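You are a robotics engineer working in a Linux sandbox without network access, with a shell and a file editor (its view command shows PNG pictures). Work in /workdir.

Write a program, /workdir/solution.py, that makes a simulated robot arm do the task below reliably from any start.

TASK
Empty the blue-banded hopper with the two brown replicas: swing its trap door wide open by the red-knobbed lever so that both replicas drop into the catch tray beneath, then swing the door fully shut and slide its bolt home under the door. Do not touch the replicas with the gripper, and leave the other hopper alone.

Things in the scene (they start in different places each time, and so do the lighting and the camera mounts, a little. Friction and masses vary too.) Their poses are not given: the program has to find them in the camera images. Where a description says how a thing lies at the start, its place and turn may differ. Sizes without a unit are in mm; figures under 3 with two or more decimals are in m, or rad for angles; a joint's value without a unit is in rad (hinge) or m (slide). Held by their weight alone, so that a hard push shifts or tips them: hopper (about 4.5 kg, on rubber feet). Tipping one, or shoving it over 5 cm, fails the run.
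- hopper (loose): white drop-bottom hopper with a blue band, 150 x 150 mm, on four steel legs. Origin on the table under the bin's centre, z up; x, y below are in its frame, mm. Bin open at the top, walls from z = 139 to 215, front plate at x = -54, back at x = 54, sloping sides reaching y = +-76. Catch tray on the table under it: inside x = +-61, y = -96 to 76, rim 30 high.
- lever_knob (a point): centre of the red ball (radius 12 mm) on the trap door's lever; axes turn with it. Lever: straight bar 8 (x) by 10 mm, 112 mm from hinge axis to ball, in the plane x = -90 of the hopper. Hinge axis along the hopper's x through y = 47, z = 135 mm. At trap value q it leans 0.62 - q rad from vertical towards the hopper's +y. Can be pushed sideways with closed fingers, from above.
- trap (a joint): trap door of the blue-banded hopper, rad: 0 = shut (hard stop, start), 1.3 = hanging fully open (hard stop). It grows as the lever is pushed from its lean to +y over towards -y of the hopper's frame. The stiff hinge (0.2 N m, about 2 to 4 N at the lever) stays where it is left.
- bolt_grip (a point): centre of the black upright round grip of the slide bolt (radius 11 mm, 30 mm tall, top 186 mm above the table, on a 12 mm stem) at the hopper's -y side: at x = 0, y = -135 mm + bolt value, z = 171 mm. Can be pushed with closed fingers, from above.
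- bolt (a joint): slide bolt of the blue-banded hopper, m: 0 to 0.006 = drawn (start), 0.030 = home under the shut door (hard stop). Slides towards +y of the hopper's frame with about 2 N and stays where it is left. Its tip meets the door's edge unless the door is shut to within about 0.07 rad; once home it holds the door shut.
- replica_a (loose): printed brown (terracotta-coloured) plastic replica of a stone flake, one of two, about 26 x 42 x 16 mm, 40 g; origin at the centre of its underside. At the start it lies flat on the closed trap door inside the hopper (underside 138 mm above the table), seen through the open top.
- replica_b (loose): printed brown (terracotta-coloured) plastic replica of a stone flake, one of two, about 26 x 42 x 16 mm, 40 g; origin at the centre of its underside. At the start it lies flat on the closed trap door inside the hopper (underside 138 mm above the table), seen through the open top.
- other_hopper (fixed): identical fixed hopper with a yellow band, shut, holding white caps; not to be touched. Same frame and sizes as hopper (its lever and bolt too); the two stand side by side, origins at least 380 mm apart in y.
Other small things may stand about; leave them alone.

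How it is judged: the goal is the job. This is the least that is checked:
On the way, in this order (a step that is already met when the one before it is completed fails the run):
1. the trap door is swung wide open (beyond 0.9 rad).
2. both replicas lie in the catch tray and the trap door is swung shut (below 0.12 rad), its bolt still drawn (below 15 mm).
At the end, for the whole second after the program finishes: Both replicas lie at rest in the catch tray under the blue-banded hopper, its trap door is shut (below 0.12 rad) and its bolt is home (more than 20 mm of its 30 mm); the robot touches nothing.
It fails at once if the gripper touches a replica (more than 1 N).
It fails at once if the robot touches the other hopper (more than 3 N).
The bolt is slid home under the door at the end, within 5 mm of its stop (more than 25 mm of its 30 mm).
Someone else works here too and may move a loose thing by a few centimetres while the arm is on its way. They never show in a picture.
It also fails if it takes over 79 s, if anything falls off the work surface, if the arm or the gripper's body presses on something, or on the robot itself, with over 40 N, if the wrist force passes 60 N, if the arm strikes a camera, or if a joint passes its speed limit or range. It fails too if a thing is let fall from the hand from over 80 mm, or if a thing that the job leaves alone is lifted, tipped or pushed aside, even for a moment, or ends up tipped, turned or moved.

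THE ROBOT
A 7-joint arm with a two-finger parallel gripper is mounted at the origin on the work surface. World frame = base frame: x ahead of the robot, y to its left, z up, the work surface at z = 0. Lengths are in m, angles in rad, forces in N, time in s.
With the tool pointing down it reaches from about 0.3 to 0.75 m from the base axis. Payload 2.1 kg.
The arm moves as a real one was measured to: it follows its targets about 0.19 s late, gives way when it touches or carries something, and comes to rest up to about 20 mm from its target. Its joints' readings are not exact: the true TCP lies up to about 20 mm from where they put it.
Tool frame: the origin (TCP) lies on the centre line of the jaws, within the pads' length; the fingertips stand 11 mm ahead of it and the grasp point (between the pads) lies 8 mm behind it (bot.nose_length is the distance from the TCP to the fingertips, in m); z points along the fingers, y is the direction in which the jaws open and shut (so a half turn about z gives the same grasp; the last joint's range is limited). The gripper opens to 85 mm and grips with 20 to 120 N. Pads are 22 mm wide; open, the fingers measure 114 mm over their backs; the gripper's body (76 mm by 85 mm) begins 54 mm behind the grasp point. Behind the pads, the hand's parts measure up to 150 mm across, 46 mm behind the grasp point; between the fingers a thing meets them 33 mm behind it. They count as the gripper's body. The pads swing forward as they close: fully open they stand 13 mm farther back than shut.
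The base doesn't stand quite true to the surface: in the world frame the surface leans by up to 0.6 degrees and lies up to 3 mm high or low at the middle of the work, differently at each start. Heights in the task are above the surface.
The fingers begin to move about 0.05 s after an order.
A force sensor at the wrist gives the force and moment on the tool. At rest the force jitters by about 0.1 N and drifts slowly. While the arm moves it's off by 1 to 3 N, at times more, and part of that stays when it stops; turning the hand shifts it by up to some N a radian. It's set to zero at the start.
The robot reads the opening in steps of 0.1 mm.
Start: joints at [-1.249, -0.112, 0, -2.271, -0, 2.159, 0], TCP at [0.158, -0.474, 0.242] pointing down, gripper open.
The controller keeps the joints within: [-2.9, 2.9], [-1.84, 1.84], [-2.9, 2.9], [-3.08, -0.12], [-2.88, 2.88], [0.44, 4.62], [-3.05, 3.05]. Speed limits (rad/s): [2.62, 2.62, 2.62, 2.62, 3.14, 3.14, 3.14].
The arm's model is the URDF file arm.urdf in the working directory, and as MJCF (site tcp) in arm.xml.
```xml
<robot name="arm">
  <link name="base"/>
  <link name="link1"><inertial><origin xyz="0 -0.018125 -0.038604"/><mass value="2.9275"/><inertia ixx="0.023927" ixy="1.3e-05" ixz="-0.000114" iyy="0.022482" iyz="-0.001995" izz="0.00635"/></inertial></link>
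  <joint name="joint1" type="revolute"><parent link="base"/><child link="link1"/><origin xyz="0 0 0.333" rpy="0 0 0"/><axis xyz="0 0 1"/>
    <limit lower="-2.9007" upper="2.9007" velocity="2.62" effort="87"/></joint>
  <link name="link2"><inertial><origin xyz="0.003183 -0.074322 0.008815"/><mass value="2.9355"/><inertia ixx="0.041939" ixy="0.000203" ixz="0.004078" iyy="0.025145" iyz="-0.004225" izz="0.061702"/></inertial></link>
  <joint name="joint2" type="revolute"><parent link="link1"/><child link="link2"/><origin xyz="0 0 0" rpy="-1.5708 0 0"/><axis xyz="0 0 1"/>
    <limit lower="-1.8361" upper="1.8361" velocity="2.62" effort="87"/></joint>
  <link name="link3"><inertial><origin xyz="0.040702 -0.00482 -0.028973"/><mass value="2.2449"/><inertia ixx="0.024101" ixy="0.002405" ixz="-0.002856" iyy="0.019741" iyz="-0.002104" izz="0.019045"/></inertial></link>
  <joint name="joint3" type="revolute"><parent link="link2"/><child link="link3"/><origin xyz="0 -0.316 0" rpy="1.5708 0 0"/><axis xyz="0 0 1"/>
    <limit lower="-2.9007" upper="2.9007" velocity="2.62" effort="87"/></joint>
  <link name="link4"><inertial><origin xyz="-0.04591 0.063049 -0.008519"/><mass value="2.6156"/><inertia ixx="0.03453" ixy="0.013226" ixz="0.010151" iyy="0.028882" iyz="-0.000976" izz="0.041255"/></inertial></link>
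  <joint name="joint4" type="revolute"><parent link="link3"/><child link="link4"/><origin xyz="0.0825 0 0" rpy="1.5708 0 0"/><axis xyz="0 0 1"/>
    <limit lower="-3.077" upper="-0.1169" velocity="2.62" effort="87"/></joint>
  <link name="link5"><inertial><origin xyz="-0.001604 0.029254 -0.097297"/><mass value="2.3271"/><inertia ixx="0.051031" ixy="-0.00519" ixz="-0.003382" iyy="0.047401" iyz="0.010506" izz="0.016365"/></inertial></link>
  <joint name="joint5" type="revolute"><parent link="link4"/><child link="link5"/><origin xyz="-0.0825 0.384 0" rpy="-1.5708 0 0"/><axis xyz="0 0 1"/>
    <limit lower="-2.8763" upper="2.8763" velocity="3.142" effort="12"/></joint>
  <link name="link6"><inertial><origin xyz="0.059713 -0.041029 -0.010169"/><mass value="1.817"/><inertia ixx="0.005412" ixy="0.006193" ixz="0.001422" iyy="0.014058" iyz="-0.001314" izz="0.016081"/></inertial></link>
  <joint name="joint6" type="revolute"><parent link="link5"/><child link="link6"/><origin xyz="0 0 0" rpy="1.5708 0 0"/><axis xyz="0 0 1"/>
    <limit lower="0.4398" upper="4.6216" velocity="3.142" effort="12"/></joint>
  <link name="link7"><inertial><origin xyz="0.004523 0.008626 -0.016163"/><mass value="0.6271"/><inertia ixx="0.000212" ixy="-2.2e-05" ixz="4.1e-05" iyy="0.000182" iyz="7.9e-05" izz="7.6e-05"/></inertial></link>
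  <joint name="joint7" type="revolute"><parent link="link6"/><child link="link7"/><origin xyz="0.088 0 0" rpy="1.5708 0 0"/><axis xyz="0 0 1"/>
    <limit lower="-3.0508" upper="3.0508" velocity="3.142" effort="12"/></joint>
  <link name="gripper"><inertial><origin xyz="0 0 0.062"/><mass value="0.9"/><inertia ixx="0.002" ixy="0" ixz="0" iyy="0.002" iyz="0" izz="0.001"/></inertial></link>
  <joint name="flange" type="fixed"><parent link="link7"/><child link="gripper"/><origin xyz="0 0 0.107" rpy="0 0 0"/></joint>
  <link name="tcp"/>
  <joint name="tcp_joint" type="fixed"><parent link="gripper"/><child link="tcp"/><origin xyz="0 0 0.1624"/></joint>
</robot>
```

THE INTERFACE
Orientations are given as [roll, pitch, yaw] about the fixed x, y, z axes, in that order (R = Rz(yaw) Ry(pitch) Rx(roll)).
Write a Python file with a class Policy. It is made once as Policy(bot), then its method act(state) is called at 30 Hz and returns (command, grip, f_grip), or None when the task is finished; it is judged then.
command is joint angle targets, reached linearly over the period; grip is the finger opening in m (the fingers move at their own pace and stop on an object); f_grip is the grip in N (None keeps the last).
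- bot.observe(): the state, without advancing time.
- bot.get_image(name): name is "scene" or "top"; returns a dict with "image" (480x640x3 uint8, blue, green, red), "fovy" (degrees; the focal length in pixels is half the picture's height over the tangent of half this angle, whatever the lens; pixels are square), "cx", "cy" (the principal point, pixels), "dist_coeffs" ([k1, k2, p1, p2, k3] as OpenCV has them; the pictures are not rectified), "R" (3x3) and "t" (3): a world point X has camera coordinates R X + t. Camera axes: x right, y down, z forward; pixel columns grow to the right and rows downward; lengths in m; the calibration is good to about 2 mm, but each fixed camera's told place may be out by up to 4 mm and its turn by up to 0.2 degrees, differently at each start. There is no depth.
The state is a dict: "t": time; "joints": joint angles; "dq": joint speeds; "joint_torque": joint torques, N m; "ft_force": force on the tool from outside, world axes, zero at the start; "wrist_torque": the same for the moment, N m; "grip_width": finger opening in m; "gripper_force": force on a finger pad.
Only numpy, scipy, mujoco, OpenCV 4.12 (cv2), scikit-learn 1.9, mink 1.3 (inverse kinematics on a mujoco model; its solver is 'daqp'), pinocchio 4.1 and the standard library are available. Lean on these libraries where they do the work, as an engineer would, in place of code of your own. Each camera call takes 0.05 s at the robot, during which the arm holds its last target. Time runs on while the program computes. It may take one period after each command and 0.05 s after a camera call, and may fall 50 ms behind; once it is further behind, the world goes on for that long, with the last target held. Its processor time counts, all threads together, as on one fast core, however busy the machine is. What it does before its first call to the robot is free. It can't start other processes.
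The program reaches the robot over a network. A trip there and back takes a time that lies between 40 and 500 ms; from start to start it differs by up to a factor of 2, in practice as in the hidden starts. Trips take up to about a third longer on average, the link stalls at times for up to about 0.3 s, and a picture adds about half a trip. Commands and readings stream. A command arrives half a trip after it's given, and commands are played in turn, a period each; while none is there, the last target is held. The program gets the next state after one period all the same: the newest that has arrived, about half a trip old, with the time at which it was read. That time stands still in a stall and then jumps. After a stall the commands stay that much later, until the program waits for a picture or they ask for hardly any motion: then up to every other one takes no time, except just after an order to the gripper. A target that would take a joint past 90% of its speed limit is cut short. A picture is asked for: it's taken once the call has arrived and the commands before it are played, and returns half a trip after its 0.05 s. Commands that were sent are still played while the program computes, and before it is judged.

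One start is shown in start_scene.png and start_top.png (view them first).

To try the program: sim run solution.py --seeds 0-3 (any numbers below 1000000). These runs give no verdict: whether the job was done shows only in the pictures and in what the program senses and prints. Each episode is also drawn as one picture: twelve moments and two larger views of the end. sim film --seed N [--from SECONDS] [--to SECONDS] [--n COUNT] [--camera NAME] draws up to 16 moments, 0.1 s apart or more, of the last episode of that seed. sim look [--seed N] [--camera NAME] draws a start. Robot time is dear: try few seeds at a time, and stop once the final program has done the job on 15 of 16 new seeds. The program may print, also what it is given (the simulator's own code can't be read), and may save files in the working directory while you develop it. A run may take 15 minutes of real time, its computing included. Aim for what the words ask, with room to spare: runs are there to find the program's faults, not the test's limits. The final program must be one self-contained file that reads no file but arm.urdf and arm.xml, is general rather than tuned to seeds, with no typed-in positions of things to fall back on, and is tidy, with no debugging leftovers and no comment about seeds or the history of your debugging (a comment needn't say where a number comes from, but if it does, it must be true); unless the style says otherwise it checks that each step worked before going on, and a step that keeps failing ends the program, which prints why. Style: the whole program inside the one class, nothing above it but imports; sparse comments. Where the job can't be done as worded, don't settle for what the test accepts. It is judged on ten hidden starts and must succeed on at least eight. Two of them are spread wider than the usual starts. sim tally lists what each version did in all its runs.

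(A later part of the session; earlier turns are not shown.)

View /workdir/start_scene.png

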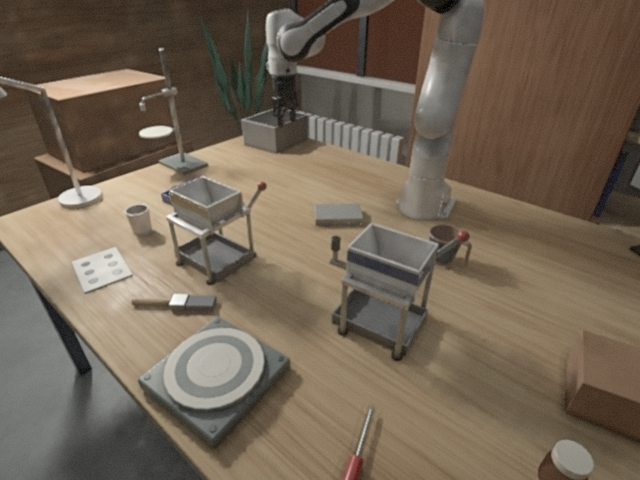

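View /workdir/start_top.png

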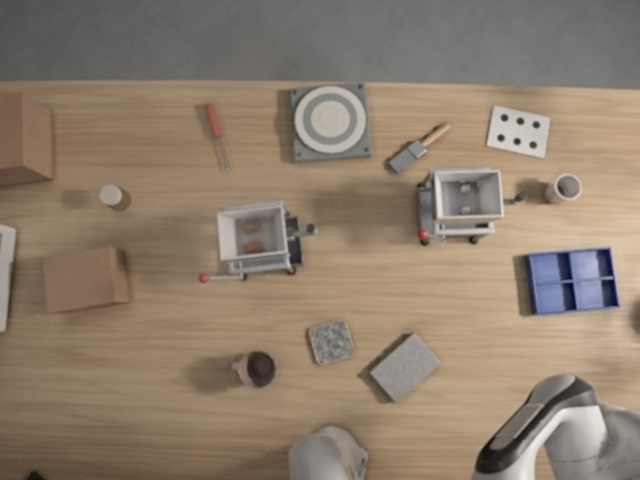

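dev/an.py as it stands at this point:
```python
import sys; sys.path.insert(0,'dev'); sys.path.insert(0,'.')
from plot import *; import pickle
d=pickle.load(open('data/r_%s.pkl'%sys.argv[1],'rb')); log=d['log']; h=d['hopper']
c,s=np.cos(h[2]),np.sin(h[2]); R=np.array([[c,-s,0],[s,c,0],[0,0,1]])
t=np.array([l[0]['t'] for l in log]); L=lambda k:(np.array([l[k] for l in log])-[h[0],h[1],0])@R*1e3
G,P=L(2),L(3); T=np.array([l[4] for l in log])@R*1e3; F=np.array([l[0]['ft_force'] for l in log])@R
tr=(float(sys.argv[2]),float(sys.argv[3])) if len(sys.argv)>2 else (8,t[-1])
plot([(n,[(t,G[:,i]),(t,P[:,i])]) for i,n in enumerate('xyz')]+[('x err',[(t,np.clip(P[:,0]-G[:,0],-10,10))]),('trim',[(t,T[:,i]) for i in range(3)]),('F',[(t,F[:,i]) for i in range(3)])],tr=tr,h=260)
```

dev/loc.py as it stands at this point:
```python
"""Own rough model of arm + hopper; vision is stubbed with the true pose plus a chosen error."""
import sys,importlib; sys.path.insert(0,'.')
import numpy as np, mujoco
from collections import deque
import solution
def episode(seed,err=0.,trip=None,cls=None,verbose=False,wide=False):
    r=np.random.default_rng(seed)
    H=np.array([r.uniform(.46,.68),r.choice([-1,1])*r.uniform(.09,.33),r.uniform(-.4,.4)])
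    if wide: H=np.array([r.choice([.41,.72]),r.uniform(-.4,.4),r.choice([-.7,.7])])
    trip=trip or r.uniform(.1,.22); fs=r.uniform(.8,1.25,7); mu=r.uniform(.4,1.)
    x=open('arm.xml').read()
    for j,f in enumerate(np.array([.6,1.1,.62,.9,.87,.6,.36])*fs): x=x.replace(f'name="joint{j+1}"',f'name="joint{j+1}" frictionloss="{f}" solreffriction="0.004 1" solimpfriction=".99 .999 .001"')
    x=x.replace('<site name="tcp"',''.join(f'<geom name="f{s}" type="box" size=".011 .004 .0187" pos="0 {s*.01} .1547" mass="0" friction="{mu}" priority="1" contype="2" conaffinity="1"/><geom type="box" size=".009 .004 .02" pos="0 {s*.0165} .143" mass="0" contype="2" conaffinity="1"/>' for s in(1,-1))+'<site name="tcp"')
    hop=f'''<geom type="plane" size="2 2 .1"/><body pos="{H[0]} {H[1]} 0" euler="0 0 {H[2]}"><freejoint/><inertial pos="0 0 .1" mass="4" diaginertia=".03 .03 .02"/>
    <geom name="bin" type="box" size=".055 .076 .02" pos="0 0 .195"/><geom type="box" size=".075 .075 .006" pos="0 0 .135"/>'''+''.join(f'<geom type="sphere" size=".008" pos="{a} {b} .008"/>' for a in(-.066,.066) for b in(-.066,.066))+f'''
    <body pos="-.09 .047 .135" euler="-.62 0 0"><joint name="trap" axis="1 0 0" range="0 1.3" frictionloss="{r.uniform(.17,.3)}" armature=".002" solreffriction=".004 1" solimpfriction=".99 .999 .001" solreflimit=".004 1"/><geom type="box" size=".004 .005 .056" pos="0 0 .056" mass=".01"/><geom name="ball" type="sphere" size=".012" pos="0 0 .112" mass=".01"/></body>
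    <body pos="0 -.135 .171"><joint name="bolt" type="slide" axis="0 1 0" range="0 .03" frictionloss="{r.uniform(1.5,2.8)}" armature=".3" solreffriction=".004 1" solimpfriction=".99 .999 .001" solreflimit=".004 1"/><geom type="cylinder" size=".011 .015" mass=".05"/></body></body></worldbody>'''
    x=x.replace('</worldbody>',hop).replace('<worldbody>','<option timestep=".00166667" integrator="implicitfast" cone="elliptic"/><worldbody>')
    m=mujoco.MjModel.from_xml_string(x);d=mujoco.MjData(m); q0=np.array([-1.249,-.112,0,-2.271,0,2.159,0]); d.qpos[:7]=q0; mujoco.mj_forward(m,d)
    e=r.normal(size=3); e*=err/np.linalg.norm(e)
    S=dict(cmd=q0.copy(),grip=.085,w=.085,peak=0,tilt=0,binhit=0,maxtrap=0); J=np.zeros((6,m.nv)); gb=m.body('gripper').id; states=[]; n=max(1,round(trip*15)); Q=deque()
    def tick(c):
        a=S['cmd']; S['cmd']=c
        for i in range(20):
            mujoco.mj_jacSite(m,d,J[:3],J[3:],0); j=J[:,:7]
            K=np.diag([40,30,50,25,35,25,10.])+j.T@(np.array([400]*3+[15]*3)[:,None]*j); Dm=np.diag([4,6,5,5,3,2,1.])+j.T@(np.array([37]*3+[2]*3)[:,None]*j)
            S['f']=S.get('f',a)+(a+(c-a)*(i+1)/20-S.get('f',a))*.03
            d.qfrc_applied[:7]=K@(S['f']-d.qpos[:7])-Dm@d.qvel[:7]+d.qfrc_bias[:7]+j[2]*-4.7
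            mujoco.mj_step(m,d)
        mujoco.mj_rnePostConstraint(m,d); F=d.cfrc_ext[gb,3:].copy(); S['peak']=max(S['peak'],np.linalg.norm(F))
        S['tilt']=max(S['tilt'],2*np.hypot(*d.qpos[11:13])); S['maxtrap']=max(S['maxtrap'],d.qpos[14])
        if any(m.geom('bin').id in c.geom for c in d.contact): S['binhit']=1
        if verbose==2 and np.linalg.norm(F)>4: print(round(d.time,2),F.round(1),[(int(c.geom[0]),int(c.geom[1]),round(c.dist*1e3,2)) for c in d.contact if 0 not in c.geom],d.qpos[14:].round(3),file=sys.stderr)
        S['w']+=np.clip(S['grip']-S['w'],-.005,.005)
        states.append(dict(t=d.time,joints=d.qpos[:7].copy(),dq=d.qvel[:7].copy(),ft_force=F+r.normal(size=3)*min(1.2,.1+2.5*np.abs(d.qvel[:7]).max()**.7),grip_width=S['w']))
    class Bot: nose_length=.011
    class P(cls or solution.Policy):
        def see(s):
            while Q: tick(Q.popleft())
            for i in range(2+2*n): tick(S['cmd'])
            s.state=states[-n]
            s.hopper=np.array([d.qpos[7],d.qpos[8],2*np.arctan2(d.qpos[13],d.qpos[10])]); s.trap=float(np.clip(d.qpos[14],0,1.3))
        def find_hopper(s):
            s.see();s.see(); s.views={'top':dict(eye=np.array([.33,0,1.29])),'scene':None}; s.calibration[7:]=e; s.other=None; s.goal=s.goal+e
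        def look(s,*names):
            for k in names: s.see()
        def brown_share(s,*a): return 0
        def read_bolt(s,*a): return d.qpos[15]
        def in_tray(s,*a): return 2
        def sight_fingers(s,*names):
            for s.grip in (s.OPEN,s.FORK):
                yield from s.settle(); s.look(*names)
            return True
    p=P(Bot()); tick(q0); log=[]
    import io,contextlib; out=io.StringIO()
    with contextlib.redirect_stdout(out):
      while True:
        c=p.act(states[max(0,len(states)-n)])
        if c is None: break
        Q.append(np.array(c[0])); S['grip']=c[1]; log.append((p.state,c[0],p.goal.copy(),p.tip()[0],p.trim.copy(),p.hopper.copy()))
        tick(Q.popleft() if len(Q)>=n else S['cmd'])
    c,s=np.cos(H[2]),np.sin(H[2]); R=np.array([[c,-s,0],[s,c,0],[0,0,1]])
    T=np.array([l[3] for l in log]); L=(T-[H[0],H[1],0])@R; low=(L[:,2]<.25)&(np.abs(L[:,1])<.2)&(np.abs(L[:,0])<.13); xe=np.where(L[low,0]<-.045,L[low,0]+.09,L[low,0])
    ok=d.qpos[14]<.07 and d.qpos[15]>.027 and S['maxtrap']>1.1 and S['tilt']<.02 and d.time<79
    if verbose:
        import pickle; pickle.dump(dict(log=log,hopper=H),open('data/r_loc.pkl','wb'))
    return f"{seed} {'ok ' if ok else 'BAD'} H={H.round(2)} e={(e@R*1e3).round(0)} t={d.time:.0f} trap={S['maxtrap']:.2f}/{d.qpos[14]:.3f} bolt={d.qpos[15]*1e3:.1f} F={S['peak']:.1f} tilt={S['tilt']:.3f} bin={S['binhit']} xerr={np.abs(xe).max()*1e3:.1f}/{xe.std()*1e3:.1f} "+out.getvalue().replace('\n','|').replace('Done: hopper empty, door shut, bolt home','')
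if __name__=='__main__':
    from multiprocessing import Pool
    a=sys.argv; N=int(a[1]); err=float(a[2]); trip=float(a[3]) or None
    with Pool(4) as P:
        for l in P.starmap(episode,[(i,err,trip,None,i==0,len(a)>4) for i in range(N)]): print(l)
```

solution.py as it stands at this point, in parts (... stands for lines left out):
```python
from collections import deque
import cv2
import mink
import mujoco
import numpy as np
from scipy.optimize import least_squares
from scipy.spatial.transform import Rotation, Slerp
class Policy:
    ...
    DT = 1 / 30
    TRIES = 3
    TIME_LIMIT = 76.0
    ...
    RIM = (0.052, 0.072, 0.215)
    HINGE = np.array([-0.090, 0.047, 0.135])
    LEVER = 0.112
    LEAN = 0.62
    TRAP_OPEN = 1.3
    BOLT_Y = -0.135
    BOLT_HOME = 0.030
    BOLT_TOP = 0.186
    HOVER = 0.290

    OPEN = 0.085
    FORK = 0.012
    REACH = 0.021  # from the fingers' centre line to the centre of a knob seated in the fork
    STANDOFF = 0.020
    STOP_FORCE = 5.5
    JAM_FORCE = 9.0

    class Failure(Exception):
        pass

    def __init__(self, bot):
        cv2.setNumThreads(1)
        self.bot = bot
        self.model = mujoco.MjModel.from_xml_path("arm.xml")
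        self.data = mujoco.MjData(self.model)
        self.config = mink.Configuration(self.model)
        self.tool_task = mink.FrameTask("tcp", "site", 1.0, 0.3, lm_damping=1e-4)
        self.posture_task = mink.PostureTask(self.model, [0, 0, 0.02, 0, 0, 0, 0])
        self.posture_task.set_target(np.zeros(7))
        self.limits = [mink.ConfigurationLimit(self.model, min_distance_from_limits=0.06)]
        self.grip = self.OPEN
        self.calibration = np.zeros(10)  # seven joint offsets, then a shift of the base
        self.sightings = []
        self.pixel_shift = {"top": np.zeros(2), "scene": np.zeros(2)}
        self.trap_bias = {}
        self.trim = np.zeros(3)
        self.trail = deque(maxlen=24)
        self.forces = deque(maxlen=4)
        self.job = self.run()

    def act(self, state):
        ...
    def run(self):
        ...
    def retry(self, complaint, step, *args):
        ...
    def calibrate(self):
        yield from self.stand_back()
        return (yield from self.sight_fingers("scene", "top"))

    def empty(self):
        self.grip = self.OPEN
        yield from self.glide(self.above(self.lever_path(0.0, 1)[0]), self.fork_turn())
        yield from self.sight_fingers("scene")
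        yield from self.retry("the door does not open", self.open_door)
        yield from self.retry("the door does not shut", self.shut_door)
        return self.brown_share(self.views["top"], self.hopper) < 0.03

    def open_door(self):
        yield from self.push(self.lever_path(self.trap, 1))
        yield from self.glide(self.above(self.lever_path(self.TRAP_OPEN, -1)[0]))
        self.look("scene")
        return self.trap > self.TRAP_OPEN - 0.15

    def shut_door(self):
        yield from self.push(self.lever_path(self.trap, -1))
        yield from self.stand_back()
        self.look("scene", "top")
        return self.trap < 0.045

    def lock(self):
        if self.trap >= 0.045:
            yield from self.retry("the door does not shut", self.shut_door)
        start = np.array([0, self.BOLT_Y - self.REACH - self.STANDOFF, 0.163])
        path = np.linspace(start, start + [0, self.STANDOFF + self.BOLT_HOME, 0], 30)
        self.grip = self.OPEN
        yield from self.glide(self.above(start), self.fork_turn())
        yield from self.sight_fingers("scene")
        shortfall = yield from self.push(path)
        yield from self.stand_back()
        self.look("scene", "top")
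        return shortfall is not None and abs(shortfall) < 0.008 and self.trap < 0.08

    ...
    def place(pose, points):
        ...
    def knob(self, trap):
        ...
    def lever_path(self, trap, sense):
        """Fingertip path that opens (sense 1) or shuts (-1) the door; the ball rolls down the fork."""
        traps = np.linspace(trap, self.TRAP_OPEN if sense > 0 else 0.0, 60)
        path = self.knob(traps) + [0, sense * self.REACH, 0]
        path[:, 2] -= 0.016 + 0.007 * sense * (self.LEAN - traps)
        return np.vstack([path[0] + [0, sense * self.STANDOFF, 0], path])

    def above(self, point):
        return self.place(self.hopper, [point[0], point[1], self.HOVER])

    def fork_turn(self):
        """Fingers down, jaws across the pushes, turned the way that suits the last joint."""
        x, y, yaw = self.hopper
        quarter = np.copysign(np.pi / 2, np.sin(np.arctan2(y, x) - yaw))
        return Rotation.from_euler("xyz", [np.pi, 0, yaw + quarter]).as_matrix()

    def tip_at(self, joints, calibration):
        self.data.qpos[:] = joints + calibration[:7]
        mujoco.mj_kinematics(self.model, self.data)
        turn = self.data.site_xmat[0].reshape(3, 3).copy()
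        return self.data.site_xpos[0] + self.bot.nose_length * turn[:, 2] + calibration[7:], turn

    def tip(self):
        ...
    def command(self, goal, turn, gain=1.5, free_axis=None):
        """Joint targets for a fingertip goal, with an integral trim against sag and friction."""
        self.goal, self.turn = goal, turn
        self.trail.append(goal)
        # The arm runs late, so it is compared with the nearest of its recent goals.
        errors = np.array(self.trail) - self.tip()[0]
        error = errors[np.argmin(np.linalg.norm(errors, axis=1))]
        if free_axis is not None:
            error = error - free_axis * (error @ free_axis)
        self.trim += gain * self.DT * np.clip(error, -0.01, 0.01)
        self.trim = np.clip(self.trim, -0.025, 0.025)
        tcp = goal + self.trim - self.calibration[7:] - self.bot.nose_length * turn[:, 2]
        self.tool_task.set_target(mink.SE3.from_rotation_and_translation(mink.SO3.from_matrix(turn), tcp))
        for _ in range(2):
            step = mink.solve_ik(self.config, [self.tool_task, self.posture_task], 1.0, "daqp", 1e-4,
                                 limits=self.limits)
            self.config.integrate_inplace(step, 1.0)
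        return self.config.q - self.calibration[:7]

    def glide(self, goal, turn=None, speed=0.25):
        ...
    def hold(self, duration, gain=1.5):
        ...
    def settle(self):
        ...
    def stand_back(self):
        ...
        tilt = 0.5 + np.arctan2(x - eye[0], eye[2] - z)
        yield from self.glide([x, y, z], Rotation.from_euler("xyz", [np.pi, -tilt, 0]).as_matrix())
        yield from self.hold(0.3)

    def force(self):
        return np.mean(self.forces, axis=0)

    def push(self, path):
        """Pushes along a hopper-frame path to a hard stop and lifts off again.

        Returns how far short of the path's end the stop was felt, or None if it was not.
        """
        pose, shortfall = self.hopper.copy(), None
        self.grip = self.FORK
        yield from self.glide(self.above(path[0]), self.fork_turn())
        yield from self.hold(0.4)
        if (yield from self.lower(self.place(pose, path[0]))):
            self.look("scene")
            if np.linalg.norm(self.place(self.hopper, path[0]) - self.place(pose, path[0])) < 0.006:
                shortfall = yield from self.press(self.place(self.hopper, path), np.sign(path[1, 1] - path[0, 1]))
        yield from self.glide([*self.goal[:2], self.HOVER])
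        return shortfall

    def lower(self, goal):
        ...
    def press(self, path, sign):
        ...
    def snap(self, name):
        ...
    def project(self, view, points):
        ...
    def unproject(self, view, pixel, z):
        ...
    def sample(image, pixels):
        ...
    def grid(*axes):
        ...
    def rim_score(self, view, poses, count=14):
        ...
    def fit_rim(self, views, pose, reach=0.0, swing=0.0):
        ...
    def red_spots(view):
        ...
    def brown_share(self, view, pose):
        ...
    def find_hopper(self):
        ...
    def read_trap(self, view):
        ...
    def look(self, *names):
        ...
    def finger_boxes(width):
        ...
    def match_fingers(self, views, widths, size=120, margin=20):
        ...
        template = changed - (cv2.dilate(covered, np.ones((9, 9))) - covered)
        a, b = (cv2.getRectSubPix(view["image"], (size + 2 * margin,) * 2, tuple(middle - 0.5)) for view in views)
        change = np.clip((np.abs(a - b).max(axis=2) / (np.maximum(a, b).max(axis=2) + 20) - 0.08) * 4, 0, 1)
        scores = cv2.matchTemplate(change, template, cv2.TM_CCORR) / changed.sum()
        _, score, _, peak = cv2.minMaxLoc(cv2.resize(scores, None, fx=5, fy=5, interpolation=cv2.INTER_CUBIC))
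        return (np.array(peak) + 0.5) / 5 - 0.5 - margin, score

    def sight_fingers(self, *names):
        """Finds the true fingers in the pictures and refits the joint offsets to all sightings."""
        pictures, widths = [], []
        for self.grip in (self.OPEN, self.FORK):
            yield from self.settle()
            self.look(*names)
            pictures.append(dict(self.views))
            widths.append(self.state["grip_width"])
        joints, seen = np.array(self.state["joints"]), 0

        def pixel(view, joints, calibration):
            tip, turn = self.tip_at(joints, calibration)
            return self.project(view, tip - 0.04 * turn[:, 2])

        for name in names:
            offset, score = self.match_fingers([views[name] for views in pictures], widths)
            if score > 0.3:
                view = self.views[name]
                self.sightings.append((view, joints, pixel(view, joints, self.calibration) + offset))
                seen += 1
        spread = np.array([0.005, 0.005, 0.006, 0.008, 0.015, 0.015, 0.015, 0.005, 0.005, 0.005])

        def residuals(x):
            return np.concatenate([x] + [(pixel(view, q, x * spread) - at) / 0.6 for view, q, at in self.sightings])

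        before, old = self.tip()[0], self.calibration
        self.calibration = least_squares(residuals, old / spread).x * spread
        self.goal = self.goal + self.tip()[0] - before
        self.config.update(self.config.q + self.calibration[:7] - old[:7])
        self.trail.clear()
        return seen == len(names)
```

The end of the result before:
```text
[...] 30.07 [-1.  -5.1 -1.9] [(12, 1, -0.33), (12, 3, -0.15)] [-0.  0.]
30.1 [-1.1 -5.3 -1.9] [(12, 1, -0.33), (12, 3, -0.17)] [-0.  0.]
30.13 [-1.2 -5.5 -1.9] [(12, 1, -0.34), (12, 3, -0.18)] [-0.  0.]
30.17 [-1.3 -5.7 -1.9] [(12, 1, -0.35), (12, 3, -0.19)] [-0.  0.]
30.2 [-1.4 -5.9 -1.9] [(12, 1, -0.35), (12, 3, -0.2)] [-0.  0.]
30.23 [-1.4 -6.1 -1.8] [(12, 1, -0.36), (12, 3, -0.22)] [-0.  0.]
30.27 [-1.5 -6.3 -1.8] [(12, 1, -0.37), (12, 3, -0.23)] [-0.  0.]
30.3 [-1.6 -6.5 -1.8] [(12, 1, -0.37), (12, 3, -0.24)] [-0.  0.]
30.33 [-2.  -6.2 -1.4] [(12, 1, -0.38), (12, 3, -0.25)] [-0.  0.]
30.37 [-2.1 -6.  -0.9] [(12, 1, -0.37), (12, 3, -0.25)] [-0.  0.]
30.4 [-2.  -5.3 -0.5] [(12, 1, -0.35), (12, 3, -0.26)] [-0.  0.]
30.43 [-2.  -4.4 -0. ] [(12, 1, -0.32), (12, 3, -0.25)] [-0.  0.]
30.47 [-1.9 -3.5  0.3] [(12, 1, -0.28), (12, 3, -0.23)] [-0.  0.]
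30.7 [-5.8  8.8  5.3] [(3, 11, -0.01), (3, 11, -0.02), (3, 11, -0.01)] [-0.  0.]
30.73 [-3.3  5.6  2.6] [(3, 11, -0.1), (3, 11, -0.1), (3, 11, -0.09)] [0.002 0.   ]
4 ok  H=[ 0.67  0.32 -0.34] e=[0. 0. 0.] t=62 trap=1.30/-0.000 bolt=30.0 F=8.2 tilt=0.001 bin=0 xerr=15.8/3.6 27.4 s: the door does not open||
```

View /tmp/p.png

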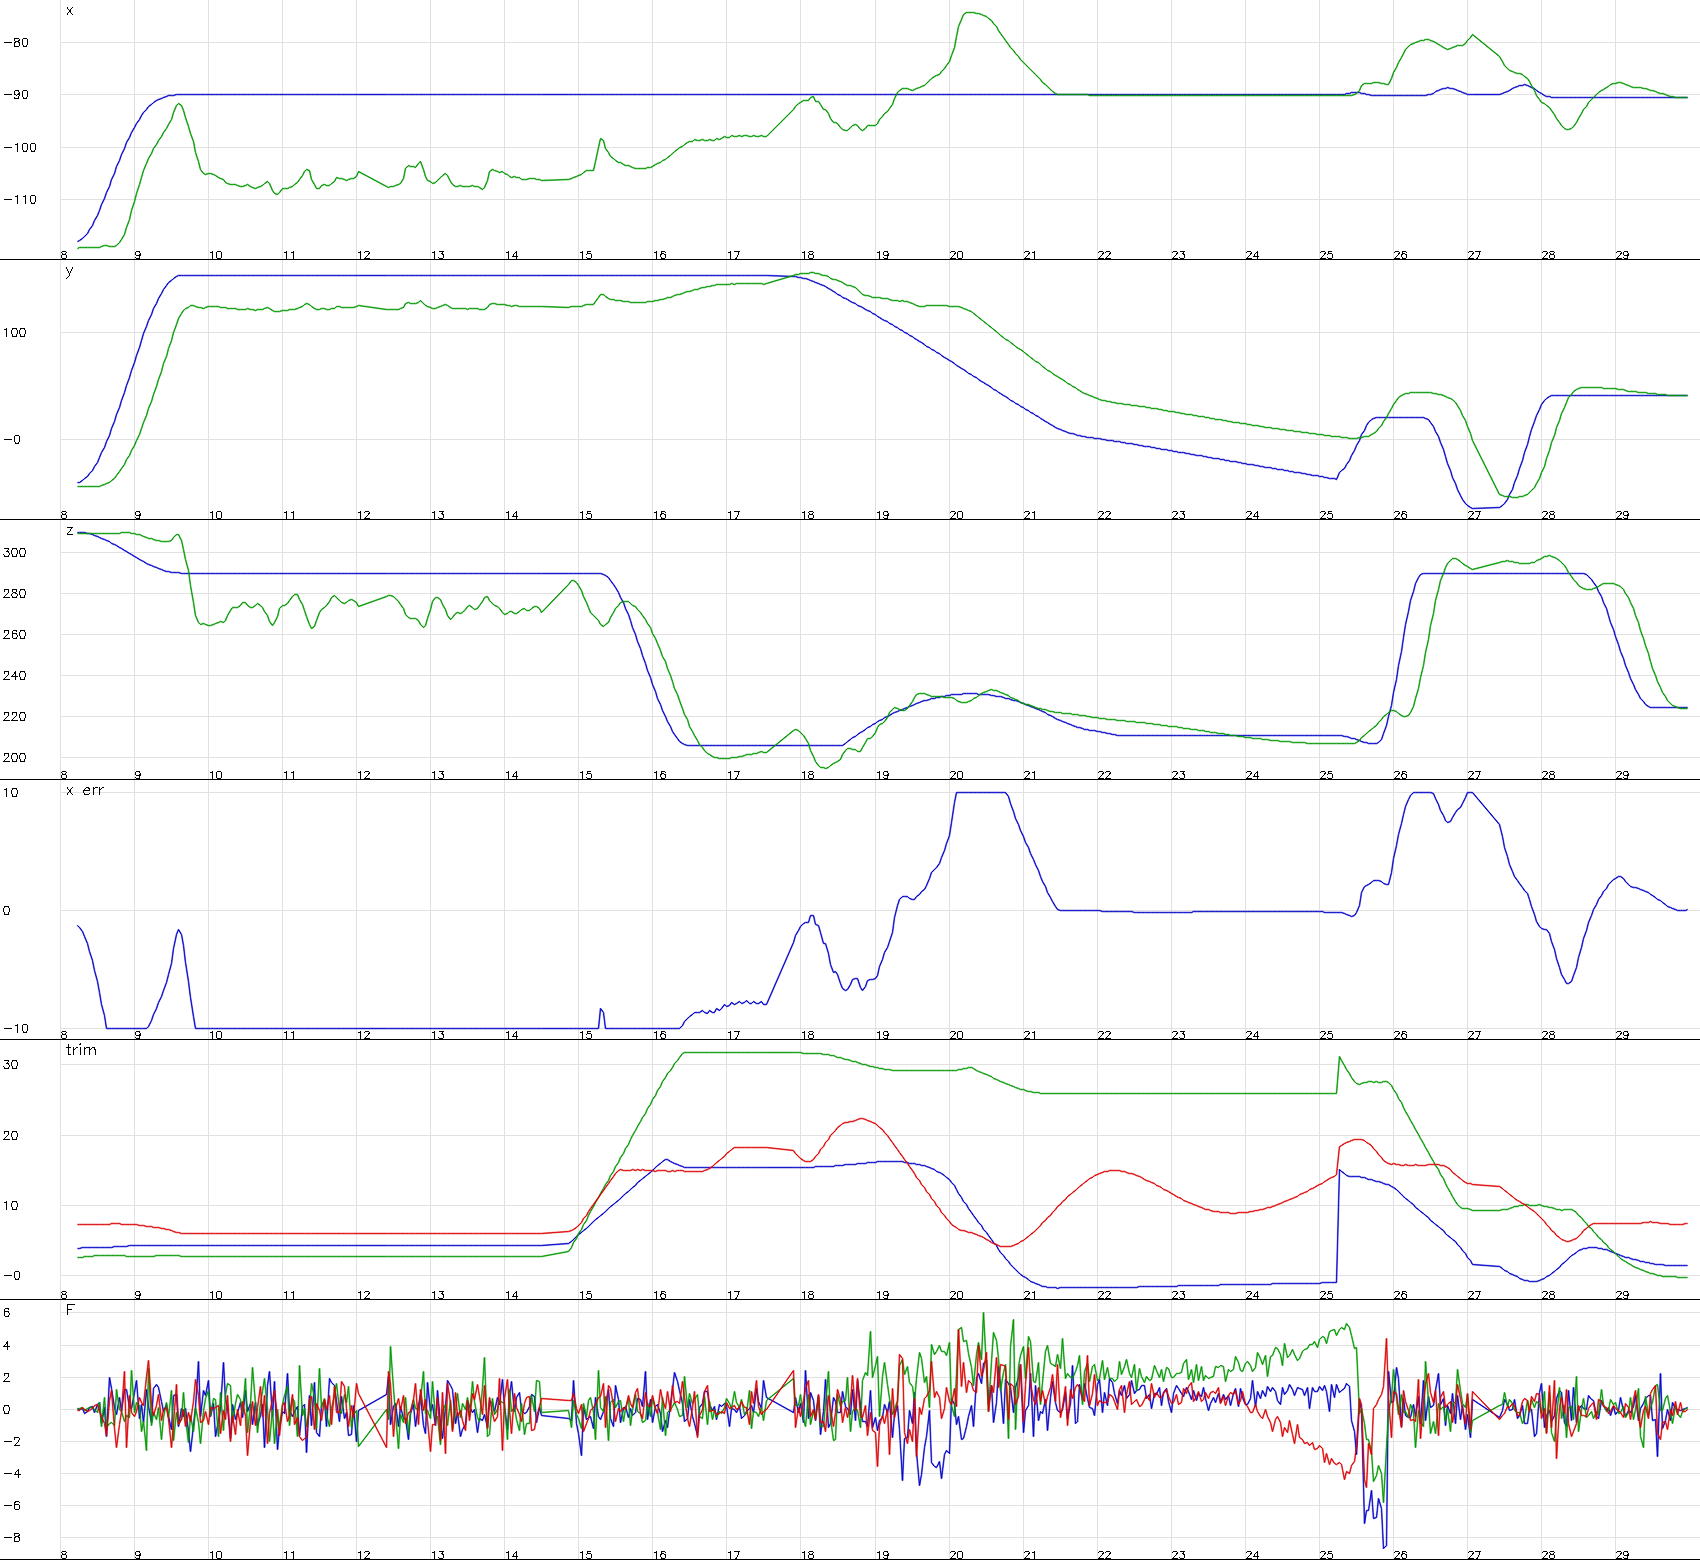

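```bash
cd /workdir; export OMP_NUM_THREADS=1 OPENBLAS_NUM_THREADS=1
python - <<'E'
s=open('solution.py').read()
def rep(a,b,n=1):
    global s
    assert s.count(a)>=1,a
    s=s.replace(a,b)
rep('''    FORK = 0.012
    REACH = 0.021  # from the fingers' centre line to the centre of a knob seated in the fork
''','''    PADDLE = 0.005  # narrower than the lever's bar, which could snag between the fingers
    FORK = 0.012  # wide enough to centre on the bolt's grip
    BALL_REACH = 0.0227  # from the fingers' centre line to the centre of the knob they push
    GRIP_REACH = 0.0202
''')
rep('''    JAM_FORCE = 9.0
''','''    JAM_FORCE = 9.0

    # The arm's springs, and the share of its joint friction (N m) that is fed forward.
    JOINT_STIFFNESS = np.diag([40.0, 30, 50, 25, 35, 25, 10])
    TOOL_STIFFNESS = np.diag([400.0, 400, 400, 15, 15, 15])
    FRICTION = 0.75 * np.array([0.6, 1.1, 0.6, 0.9, 0.85, 0.6, 0.36])
''')
rep("sense * self.REACH","sense * self.BALL_REACH")
rep("self.BOLT_Y - self.REACH","self.BOLT_Y - self.GRIP_REACH")
rep("0.016 + 0.007 * sense","0.012 + 0.010 * sense")
rep("        self.trim = np.zeros(3)\n","        self.trim = np.zeros(3)\n        self.heading = np.zeros(7)\n")
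rep('''        for _ in range(2):
            step = mink''','''        previous = self.config.q
        for _ in range(2):
            step = mink''')
rep('''        return self.config.q - self.calibration[:7]
''','''        self.heading = np.clip(self.heading + (self.config.q - previous) / 0.003, -1, 1)
        jacobian = self.config.get_frame_jacobian("tcp", "site")
        stiffness = self.JOINT_STIFFNESS + jacobian.T @ self.TOOL_STIFFNESS @ jacobian
        return self.config.q - self.calibration[:7] + np.linalg.solve(stiffness, self.FRICTION * self.heading)
''')
rep('''    def fork_turn(self):
        """Fingers down, jaws across the pushes, turned the way that suits the last joint."""
        x, y, yaw = self.hopper
        quarter = np.copysign(np.pi / 2, np.sin(np.arctan2(y, x) - yaw))
        return Rotation.from_euler("xyz", [np.pi, 0, yaw + quarter]).as_matrix()
''','''    def work_turn(self, point):
        """Fingers down, jaws across the pushes; tilted outward where the arm is near full stretch."""
        x, y, yaw = self.hopper
        quarter = np.copysign(np.pi / 2, np.sin(np.arctan2(y, x) - yaw))
        tilt = np.clip(3 * (np.hypot(*self.above(point)[:2]) - 0.68), 0, 0.5)
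        return Rotation.from_euler("xzyz", [0, 0, 0, 0]).as_matrix()
''')
rep('''Rotation.from_euler("xzyz", [0, 0, 0, 0]).as_matrix()''','''(Rotation.from_euler("ZYZ", [yaw, -tilt, quarter]) * Rotation.from_euler("x", np.pi)).as_matrix()''')
rep('''        yield from self.glide(self.above(self.lever_path(0.0, 1)[0]), self.fork_turn())
        yield from self.sight_fingers("scene")''','''        start = self.lever_path(0.0, 1)[0]
        yield from self.glide(self.above(start), self.work_turn(start))
        yield from self.sight_fingers(self.PADDLE, "scene")''')
rep('''self.glide(self.above(start), self.fork_turn())
        yield from self.sight_fingers("scene")''','''self.glide(self.above(start), self.work_turn(start))
        yield from self.sight_fingers(self.FORK, "scene")''')
rep('self.sight_fingers("scene", "top")','self.sight_fingers(self.PADDLE, "scene", "top")')
rep("def sight_fingers(self, *names)","def sight_fingers(self, width, *names)")
rep("(self.OPEN, self.FORK):","(self.OPEN, width):")
rep('''        self.grip = self.FORK
        yield from self.glide(self.above(path[0]), self.fork_turn())''','''        yield from self.glide(self.above(path[0]), turn)''')
rep("def push(self, path)","def push(self, path, turn)")
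rep("self.push(self.lever_path(self.trap, 1))","self.push(self.lever_path(self.trap, 1), self.lever_turn())")
rep("self.push(self.lever_path(self.trap, -1))","self.push(self.lever_path(self.trap, -1), self.lever_turn())")
rep("self.push(path)","self.push(path, self.work_turn(start))")
rep("    def tip_at(","    def lever_turn(self):\n        return self.work_turn(self.lever_path(0.0, 1)[0])\n\n    def tip_at(")
open('solution.py','w').write(s)
l=open('dev/loc.py').read()
l=l.replace("def sight_fingers(s,*names)","def sight_fingers(s,w,*names)").replace("(s.OPEN,s.FORK)","(s.OPEN,w)")
l=l.replace("""<geom type="box" size=".009 .004 .02\"""","""<geom name="b{s}" type="box" size=".009 .004 .02\"""")
l=l.replace("        S['w']+=np.clip(S['grip']-S['w'],-.005,.005)\n","""        S['w']+=np.clip(S['grip']-S['w'],-.005,.005)
        for k in(1,-1): m.geom(f'f{k}').pos[1]=k*(min(S['w'],.012)/2+.004); m.geom(f'b{k}').pos[1]=k*(min(S['w'],.012)/2+.0105)
""")
open('dev/loc.py','w').write(l)
E
python dev/loc.py 12 0 0; echo; python dev/loc.py 24 .008 0; echo; python dev/loc.py 8 .004 .5; echo; python dev/loc.py 12 .004 0 w; python dev/loc.py 1 0 0; python dev/an.py loc
```

View /tmp/p.png

```text
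0 ok  H=[ 0.6   0.1  -0.39] e=[0. 0. 0.] t=46 trap=1.30/-0.000 bolt=30.0 F=7.1 tilt=0.001 bin=0 xerr=3.7/0.7 |
1 ok  H=[0.57 0.12 0.36] e=[0. 0. 0.] t=44 trap=1.30/-0.000 bolt=30.0 F=6.3 tilt=0.001 bin=0 xerr=2.9/1.3 |
2 ok  H=[ 0.52 -0.29 -0.33] e=[0. 0. 0.] t=47 trap=1.30/-0.000 bolt=30.0 F=6.8 tilt=0.001 bin=0 xerr=2.1/0.8 |
3 ok  H=[ 0.48 -0.28  0.07] e=[0. 0. 0.] t=43 trap=1.30/-0.000 bolt=30.0 F=6.7 tilt=0.001 bin=0 xerr=4.2/1.0 |
4 ok  H=[ 0.67  0.32 -0.34] e=[0. 0. 0.] t=48 trap=1.30/-0.000 bolt=30.0 F=7.1 tilt=0.001 bin=0 xerr=5.2/1.0 |
5 ok  H=[ 0.64 -0.21 -0.17] e=[0. 0. 0.] t=45 trap=1.30/-0.000 bolt=30.0 F=8.3 tilt=0.001 bin=0 xerr=2.2/1.0 |
6 ok  H=[ 0.58  0.18 -0.1 ] e=[0. 0. 0.] t=47 trap=1.30/-0.000 bolt=30.0 F=10.6 tilt=0.001 bin=0 xerr=3.9/0.6 |
7 ok  H=[ 0.6   0.28 -0.22] e=[0. 0. 0.] t=46 trap=1.30/-0.000 bolt=30.0 F=6.7 tilt=0.001 bin=0 xerr=2.6/0.6 |
8 ok  H=[ 0.53 -0.17  0.23] e=[0. 0. 0.] t=45 trap=1.30/-0.000 bolt=30.0 F=7.1 tilt=0.001 bin=0 xerr=4.3/0.9 |
9 ok  H=[0.65 0.23 0.22] e=[0. 0. 0.] t=49 trap=1.30/-0.000 bolt=30.0 F=8.7 tilt=0.001 bin=0 xerr=2.8/1.0 |
10 ok  H=[ 0.67 -0.29 -0.28] e=[0. 0. 0.] t=45 trap=1.30/-0.000 bolt=30.0 F=6.4 tilt=0.001 bin=0 xerr=3.1/1.2 |
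11 ok  H=[ 0.49  0.23 -0.38] e=[0. 0. 0.] t=44 trap=1.30/-0.000 bolt=30.0 F=6.7 tilt=0.001 bin=0 xerr=3.2/0.6 |

0 ok  H=[ 0.6   0.1  -0.39] e=[-4. -6. -3.] t=45 trap=1.30/-0.000 bolt=30.0 F=7.2 tilt=0.001 bin=0 xerr=3.7/0.8 |
1 ok  H=[0.57 0.12 0.36] e=[ 7. -2. -4.] t=44 trap=1.30/-0.000 bolt=30.0 F=6.4 tilt=0.001 bin=0 xerr=3.1/1.3 |
2 ok  H=[ 0.52 -0.29 -0.33] e=[-3.  5. -6.] t=47 trap=1.30/-0.000 bolt=30.0 F=6.9 tilt=0.001 bin=0 xerr=2.7/1.0 |
3 ok  H=[ 0.48 -0.28  0.07] e=[-4.  6. -3.] t=44 trap=1.30/-0.000 bolt=30.0 F=7.2 tilt=0.001 bin=0 xerr=4.2/1.1 |
4 ok  H=[ 0.67  0.32 -0.34] e=[ 7. -3.  3.] t=48 trap=1.30/-0.000 bolt=30.0 F=7.1 tilt=0.001 bin=0 xerr=5.6/1.0 |
5 ok  H=[ 0.64 -0.21 -0.17] e=[-6. -1. -4.] t=45 trap=1.30/-0.000 bolt=30.0 F=6.5 tilt=0.001 bin=0 xerr=2.4/1.1 |
6 ok  H=[ 0.58  0.18 -0.1 ] e=[ 2. -3.  7.] t=47 trap=1.30/-0.000 bolt=30.0 F=7.2 tilt=0.001 bin=0 xerr=4.0/0.9 |
7 ok  H=[ 0.6   0.28 -0.22] e=[ 5. -6. -2.] t=45 trap=1.30/-0.000 bolt=30.0 F=6.8 tilt=0.001 bin=0 xerr=3.1/0.7 |
8 ok  H=[ 0.53 -0.17  0.23] e=[ 3. -1.  7.] t=45 trap=1.30/-0.000 bolt=30.0 F=7.3 tilt=0.001 bin=0 xerr=4.3/1.0 |
9 ok  H=[0.65 0.23 0.22] e=[ 1. -4.  7.] t=49 trap=1.30/-0.000 bolt=30.0 F=7.0 tilt=0.001 bin=0 xerr=3.1/1.0 |
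10 ok  H=[ 0.67 -0.29 -0.28] e=[-4. -0. -7.] t=45 trap=1.30/-0.000 bolt=30.0 F=6.3 tilt=0.001 bin=0 xerr=2.8/1.3 |
11 ok  H=[ 0.49  0.23 -0.38] e=[ 1.  8. -2.] t=72 trap=1.30/-0.000 bolt=30.0 F=6.7 tilt=0.001 bin=0 xerr=3.4/0.8 45.1 s: the bolt does not go home|58.3 s: the bolt does not go home|71.6 s: the bolt does not go home|Stopped: the bolt does not go home|
12 ok  H=[ 0.52  0.14 -0.26] e=[5. 5. 3.] t=45 trap=1.30/-0.000 bolt=30.0 F=6.6 tilt=0.001 bin=0 xerr=4.7/0.9 |
13 ok  H=[ 0.65  0.28 -0.19] e=[-2. -2. -8.] t=46 trap=1.30/-0.000 bolt=30.0 F=6.8 tilt=0.001 bin=0 xerr=3.4/0.8 |
14 ok  H=[0.64 0.26 0.29] e=[-0. -7.  4.] t=49 trap=1.30/-0.000 bolt=30.0 F=7.5 tilt=0.001 bin=0 xerr=2.7/1.1 |
15 ok  H=[ 0.61  0.17 -0.36] e=[0. 2. 8.] t=46 trap=1.30/-0.000 bolt=30.0 F=6.9 tilt=0.001 bin=0 xerr=4.3/0.9 |
16 ok  H=[ 0.58  0.11 -0.12] e=[6. 4. 3.] t=47 trap=1.30/-0.000 bolt=30.0 F=10.4 tilt=0.001 bin=0 xerr=3.6/0.9 |
17 ok  H=[ 0.65 -0.22 -0.11] e=[ 3. -2.  7.] t=44 trap=1.30/-0.000 bolt=30.0 F=7.0 tilt=0.001 bin=0 xerr=3.0/0.9 |
18 ok  H=[ 0.55 -0.16 -0.33] e=[ 1.  7. -3.] t=59 trap=1.30/-0.000 bolt=30.0 F=7.1 tilt=0.001 bin=0 xerr=2.6/1.0 45.2 s: the bolt does not go home||
19 ok  H=[ 0.55 -0.16 -0.35] e=[ 5. -4. -5.] t=42 trap=1.30/-0.000 bolt=30.0 F=7.5 tilt=0.001 bin=0 xerr=2.9/1.3 |
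20 ok  H=[ 0.52 -0.12  0.02] e=[-6.  5.  0.] t=44 trap=1.30/-0.000 bolt=30.0 F=6.4 tilt=0.001 bin=0 xerr=3.0/0.9 |
21 ok  H=[ 0.63 -0.26 -0.33] e=[1. 7. 4.] t=48 trap=1.30/-0.000 bolt=30.0 F=6.7 tilt=0.001 bin=0 xerr=3.3/1.1 |
22 ok  H=[0.54 0.11 0.12] e=[-2. -3. -7.] t=46 trap=1.30/-0.000 bolt=30.0 F=7.1 tilt=0.001 bin=0 xerr=3.0/1.2 |
23 ok  H=[ 0.61 -0.12 -0.31] e=[ 0. -7. -5.] t=45 trap=1.30/-0.000 bolt=30.0 F=6.7 tilt=0.001 bin=0 xerr=1.7/0.5 |

0 ok  H=[ 0.6   0.1  -0.39] e=[-2. -3. -1.] t=56 trap=1.30/-0.000 bolt=30.0 F=9.2 tilt=0.001 bin=0 xerr=4.4/1.4 |
1 ok  H=[0.57 0.12 0.36] e=[-1.  4.  0.] t=57 trap=1.30/-0.000 bolt=30.0 F=8.8 tilt=0.001 bin=0 xerr=6.2/1.7 |
2 ok  H=[ 0.52 -0.29 -0.33] e=[3. 0. 3.] t=57 trap=1.30/-0.000 bolt=30.0 F=9.7 tilt=0.001 bin=0 xerr=3.5/1.7 |
3 ok  H=[ 0.48 -0.28  0.07] e=[-4. -1.  2.] t=55 trap=1.30/-0.000 bolt=30.0 F=9.3 tilt=0.001 bin=0 xerr=6.0/1.6 |
4 ok  H=[ 0.67  0.32 -0.34] e=[-3.  2. -2.] t=58 trap=1.30/-0.000 bolt=30.0 F=9.8 tilt=0.001 bin=0 xerr=3.8/1.1 |
5 ok  H=[ 0.64 -0.21 -0.17] e=[ 1. -4. -0.] t=57 trap=1.30/-0.000 bolt=30.0 F=9.0 tilt=0.001 bin=0 xerr=3.7/1.7 |
6 ok  H=[ 0.58  0.18 -0.1 ] e=[-3.  1. -2.] t=57 trap=1.30/-0.000 bolt=30.0 F=8.9 tilt=0.001 bin=0 xerr=4.4/1.1 |
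7 ok  H=[ 0.6   0.28 -0.22] e=[-0.  2. -4.] t=58 trap=1.30/-0.000 bolt=30.0 F=9.1 tilt=0.001 bin=0 xerr=5.1/1.4 |

0 ok  H=[0.41 0.25 0.7 ] e=[0. 2. 4.] t=46 trap=1.30/-0.000 bolt=30.0 F=7.2 tilt=0.001 bin=0 xerr=2.9/1.4 |
1 ok  H=[ 0.72 -0.15  0.7 ] e=[-3. -2. -1.] t=51 trap=1.30/-0.000 bolt=30.0 F=7.9 tilt=0.001 bin=0 xerr=24.1/5.6 |
2 ok  H=[0.41 0.08 0.7 ] e=[-1.  2. -3.] t=43 trap=1.30/-0.000 bolt=30.0 F=7.8 tilt=0.001 bin=0 xerr=3.8/1.0 |
3 ok  H=[ 0.41 -0.32 -0.7 ] e=[-3.  2. -1.] t=41 trap=1.30/-0.000 bolt=30.0 F=6.7 tilt=0.001 bin=0 xerr=2.4/1.2 |
4 ok  H=[ 0.72  0.09 -0.7 ] e=[ 3.  1. -2.] t=46 trap=1.30/-0.000 bolt=30.0 F=7.2 tilt=0.001 bin=0 xerr=5.2/1.2 |
5 ok  H=[ 0.72 -0.36 -0.7 ] e=[-1. -3. -1.] t=42 trap=1.30/-0.000 bolt=30.0 F=6.5 tilt=0.001 bin=0 xerr=3.1/0.7 |
6 ok  H=[ 0.41  0.39 -0.7 ] e=[0. 3. 3.] t=46 trap=1.30/-0.000 bolt=30.0 F=7.6 tilt=0.001 bin=0 xerr=2.5/0.6 |
7 ok  H=[ 0.72 -0.16 -0.7 ] e=[ 1. -3. -2.] t=43 trap=1.30/-0.000 bolt=30.0 F=7.4 tilt=0.001 bin=0 xerr=4.0/1.0 |
8 BAD H=[ 0.72  0.3  -0.7 ] e=[ 4.  1. -1.] t=57 trap=1.30/0.941 bolt=0.0 F=23.6 tilt=0.068 bin=0 xerr=39.8/13.7 28.2 s: the door does not open|42.9 s: the door does not open|56.8 s: the door does not open|Stopped: the door does not open|
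9 ok  H=[0.41 0.17 0.7 ] e=[ 1. -2.  3.] t=45 trap=1.30/-0.000 bolt=30.0 F=7.5 tilt=0.001 bin=0 xerr=2.8/1.0 |
10 ok  H=[ 0.41  0.01 -0.7 ] e=[-3. -3.  1.] t=44 trap=1.30/-0.000 bolt=30.0 F=9.4 tilt=0.001 bin=0 xerr=3.2/0.8 |
11 ok  H=[ 0.41 -0.28 -0.7 ] e=[-0. -1.  4.] t=41 trap=1.30/-0.000 bolt=30.0 F=7.5 tilt=0.001 bin=0 xerr=3.7/1.3 |
0 ok  H=[ 0.6   0.1  -0.39] e=[0. 0. 0.] t=46 trap=1.30/-0.000 bolt=30.0 F=7.1 tilt=0.001 bin=0 xerr=3.7/0.7 |
```

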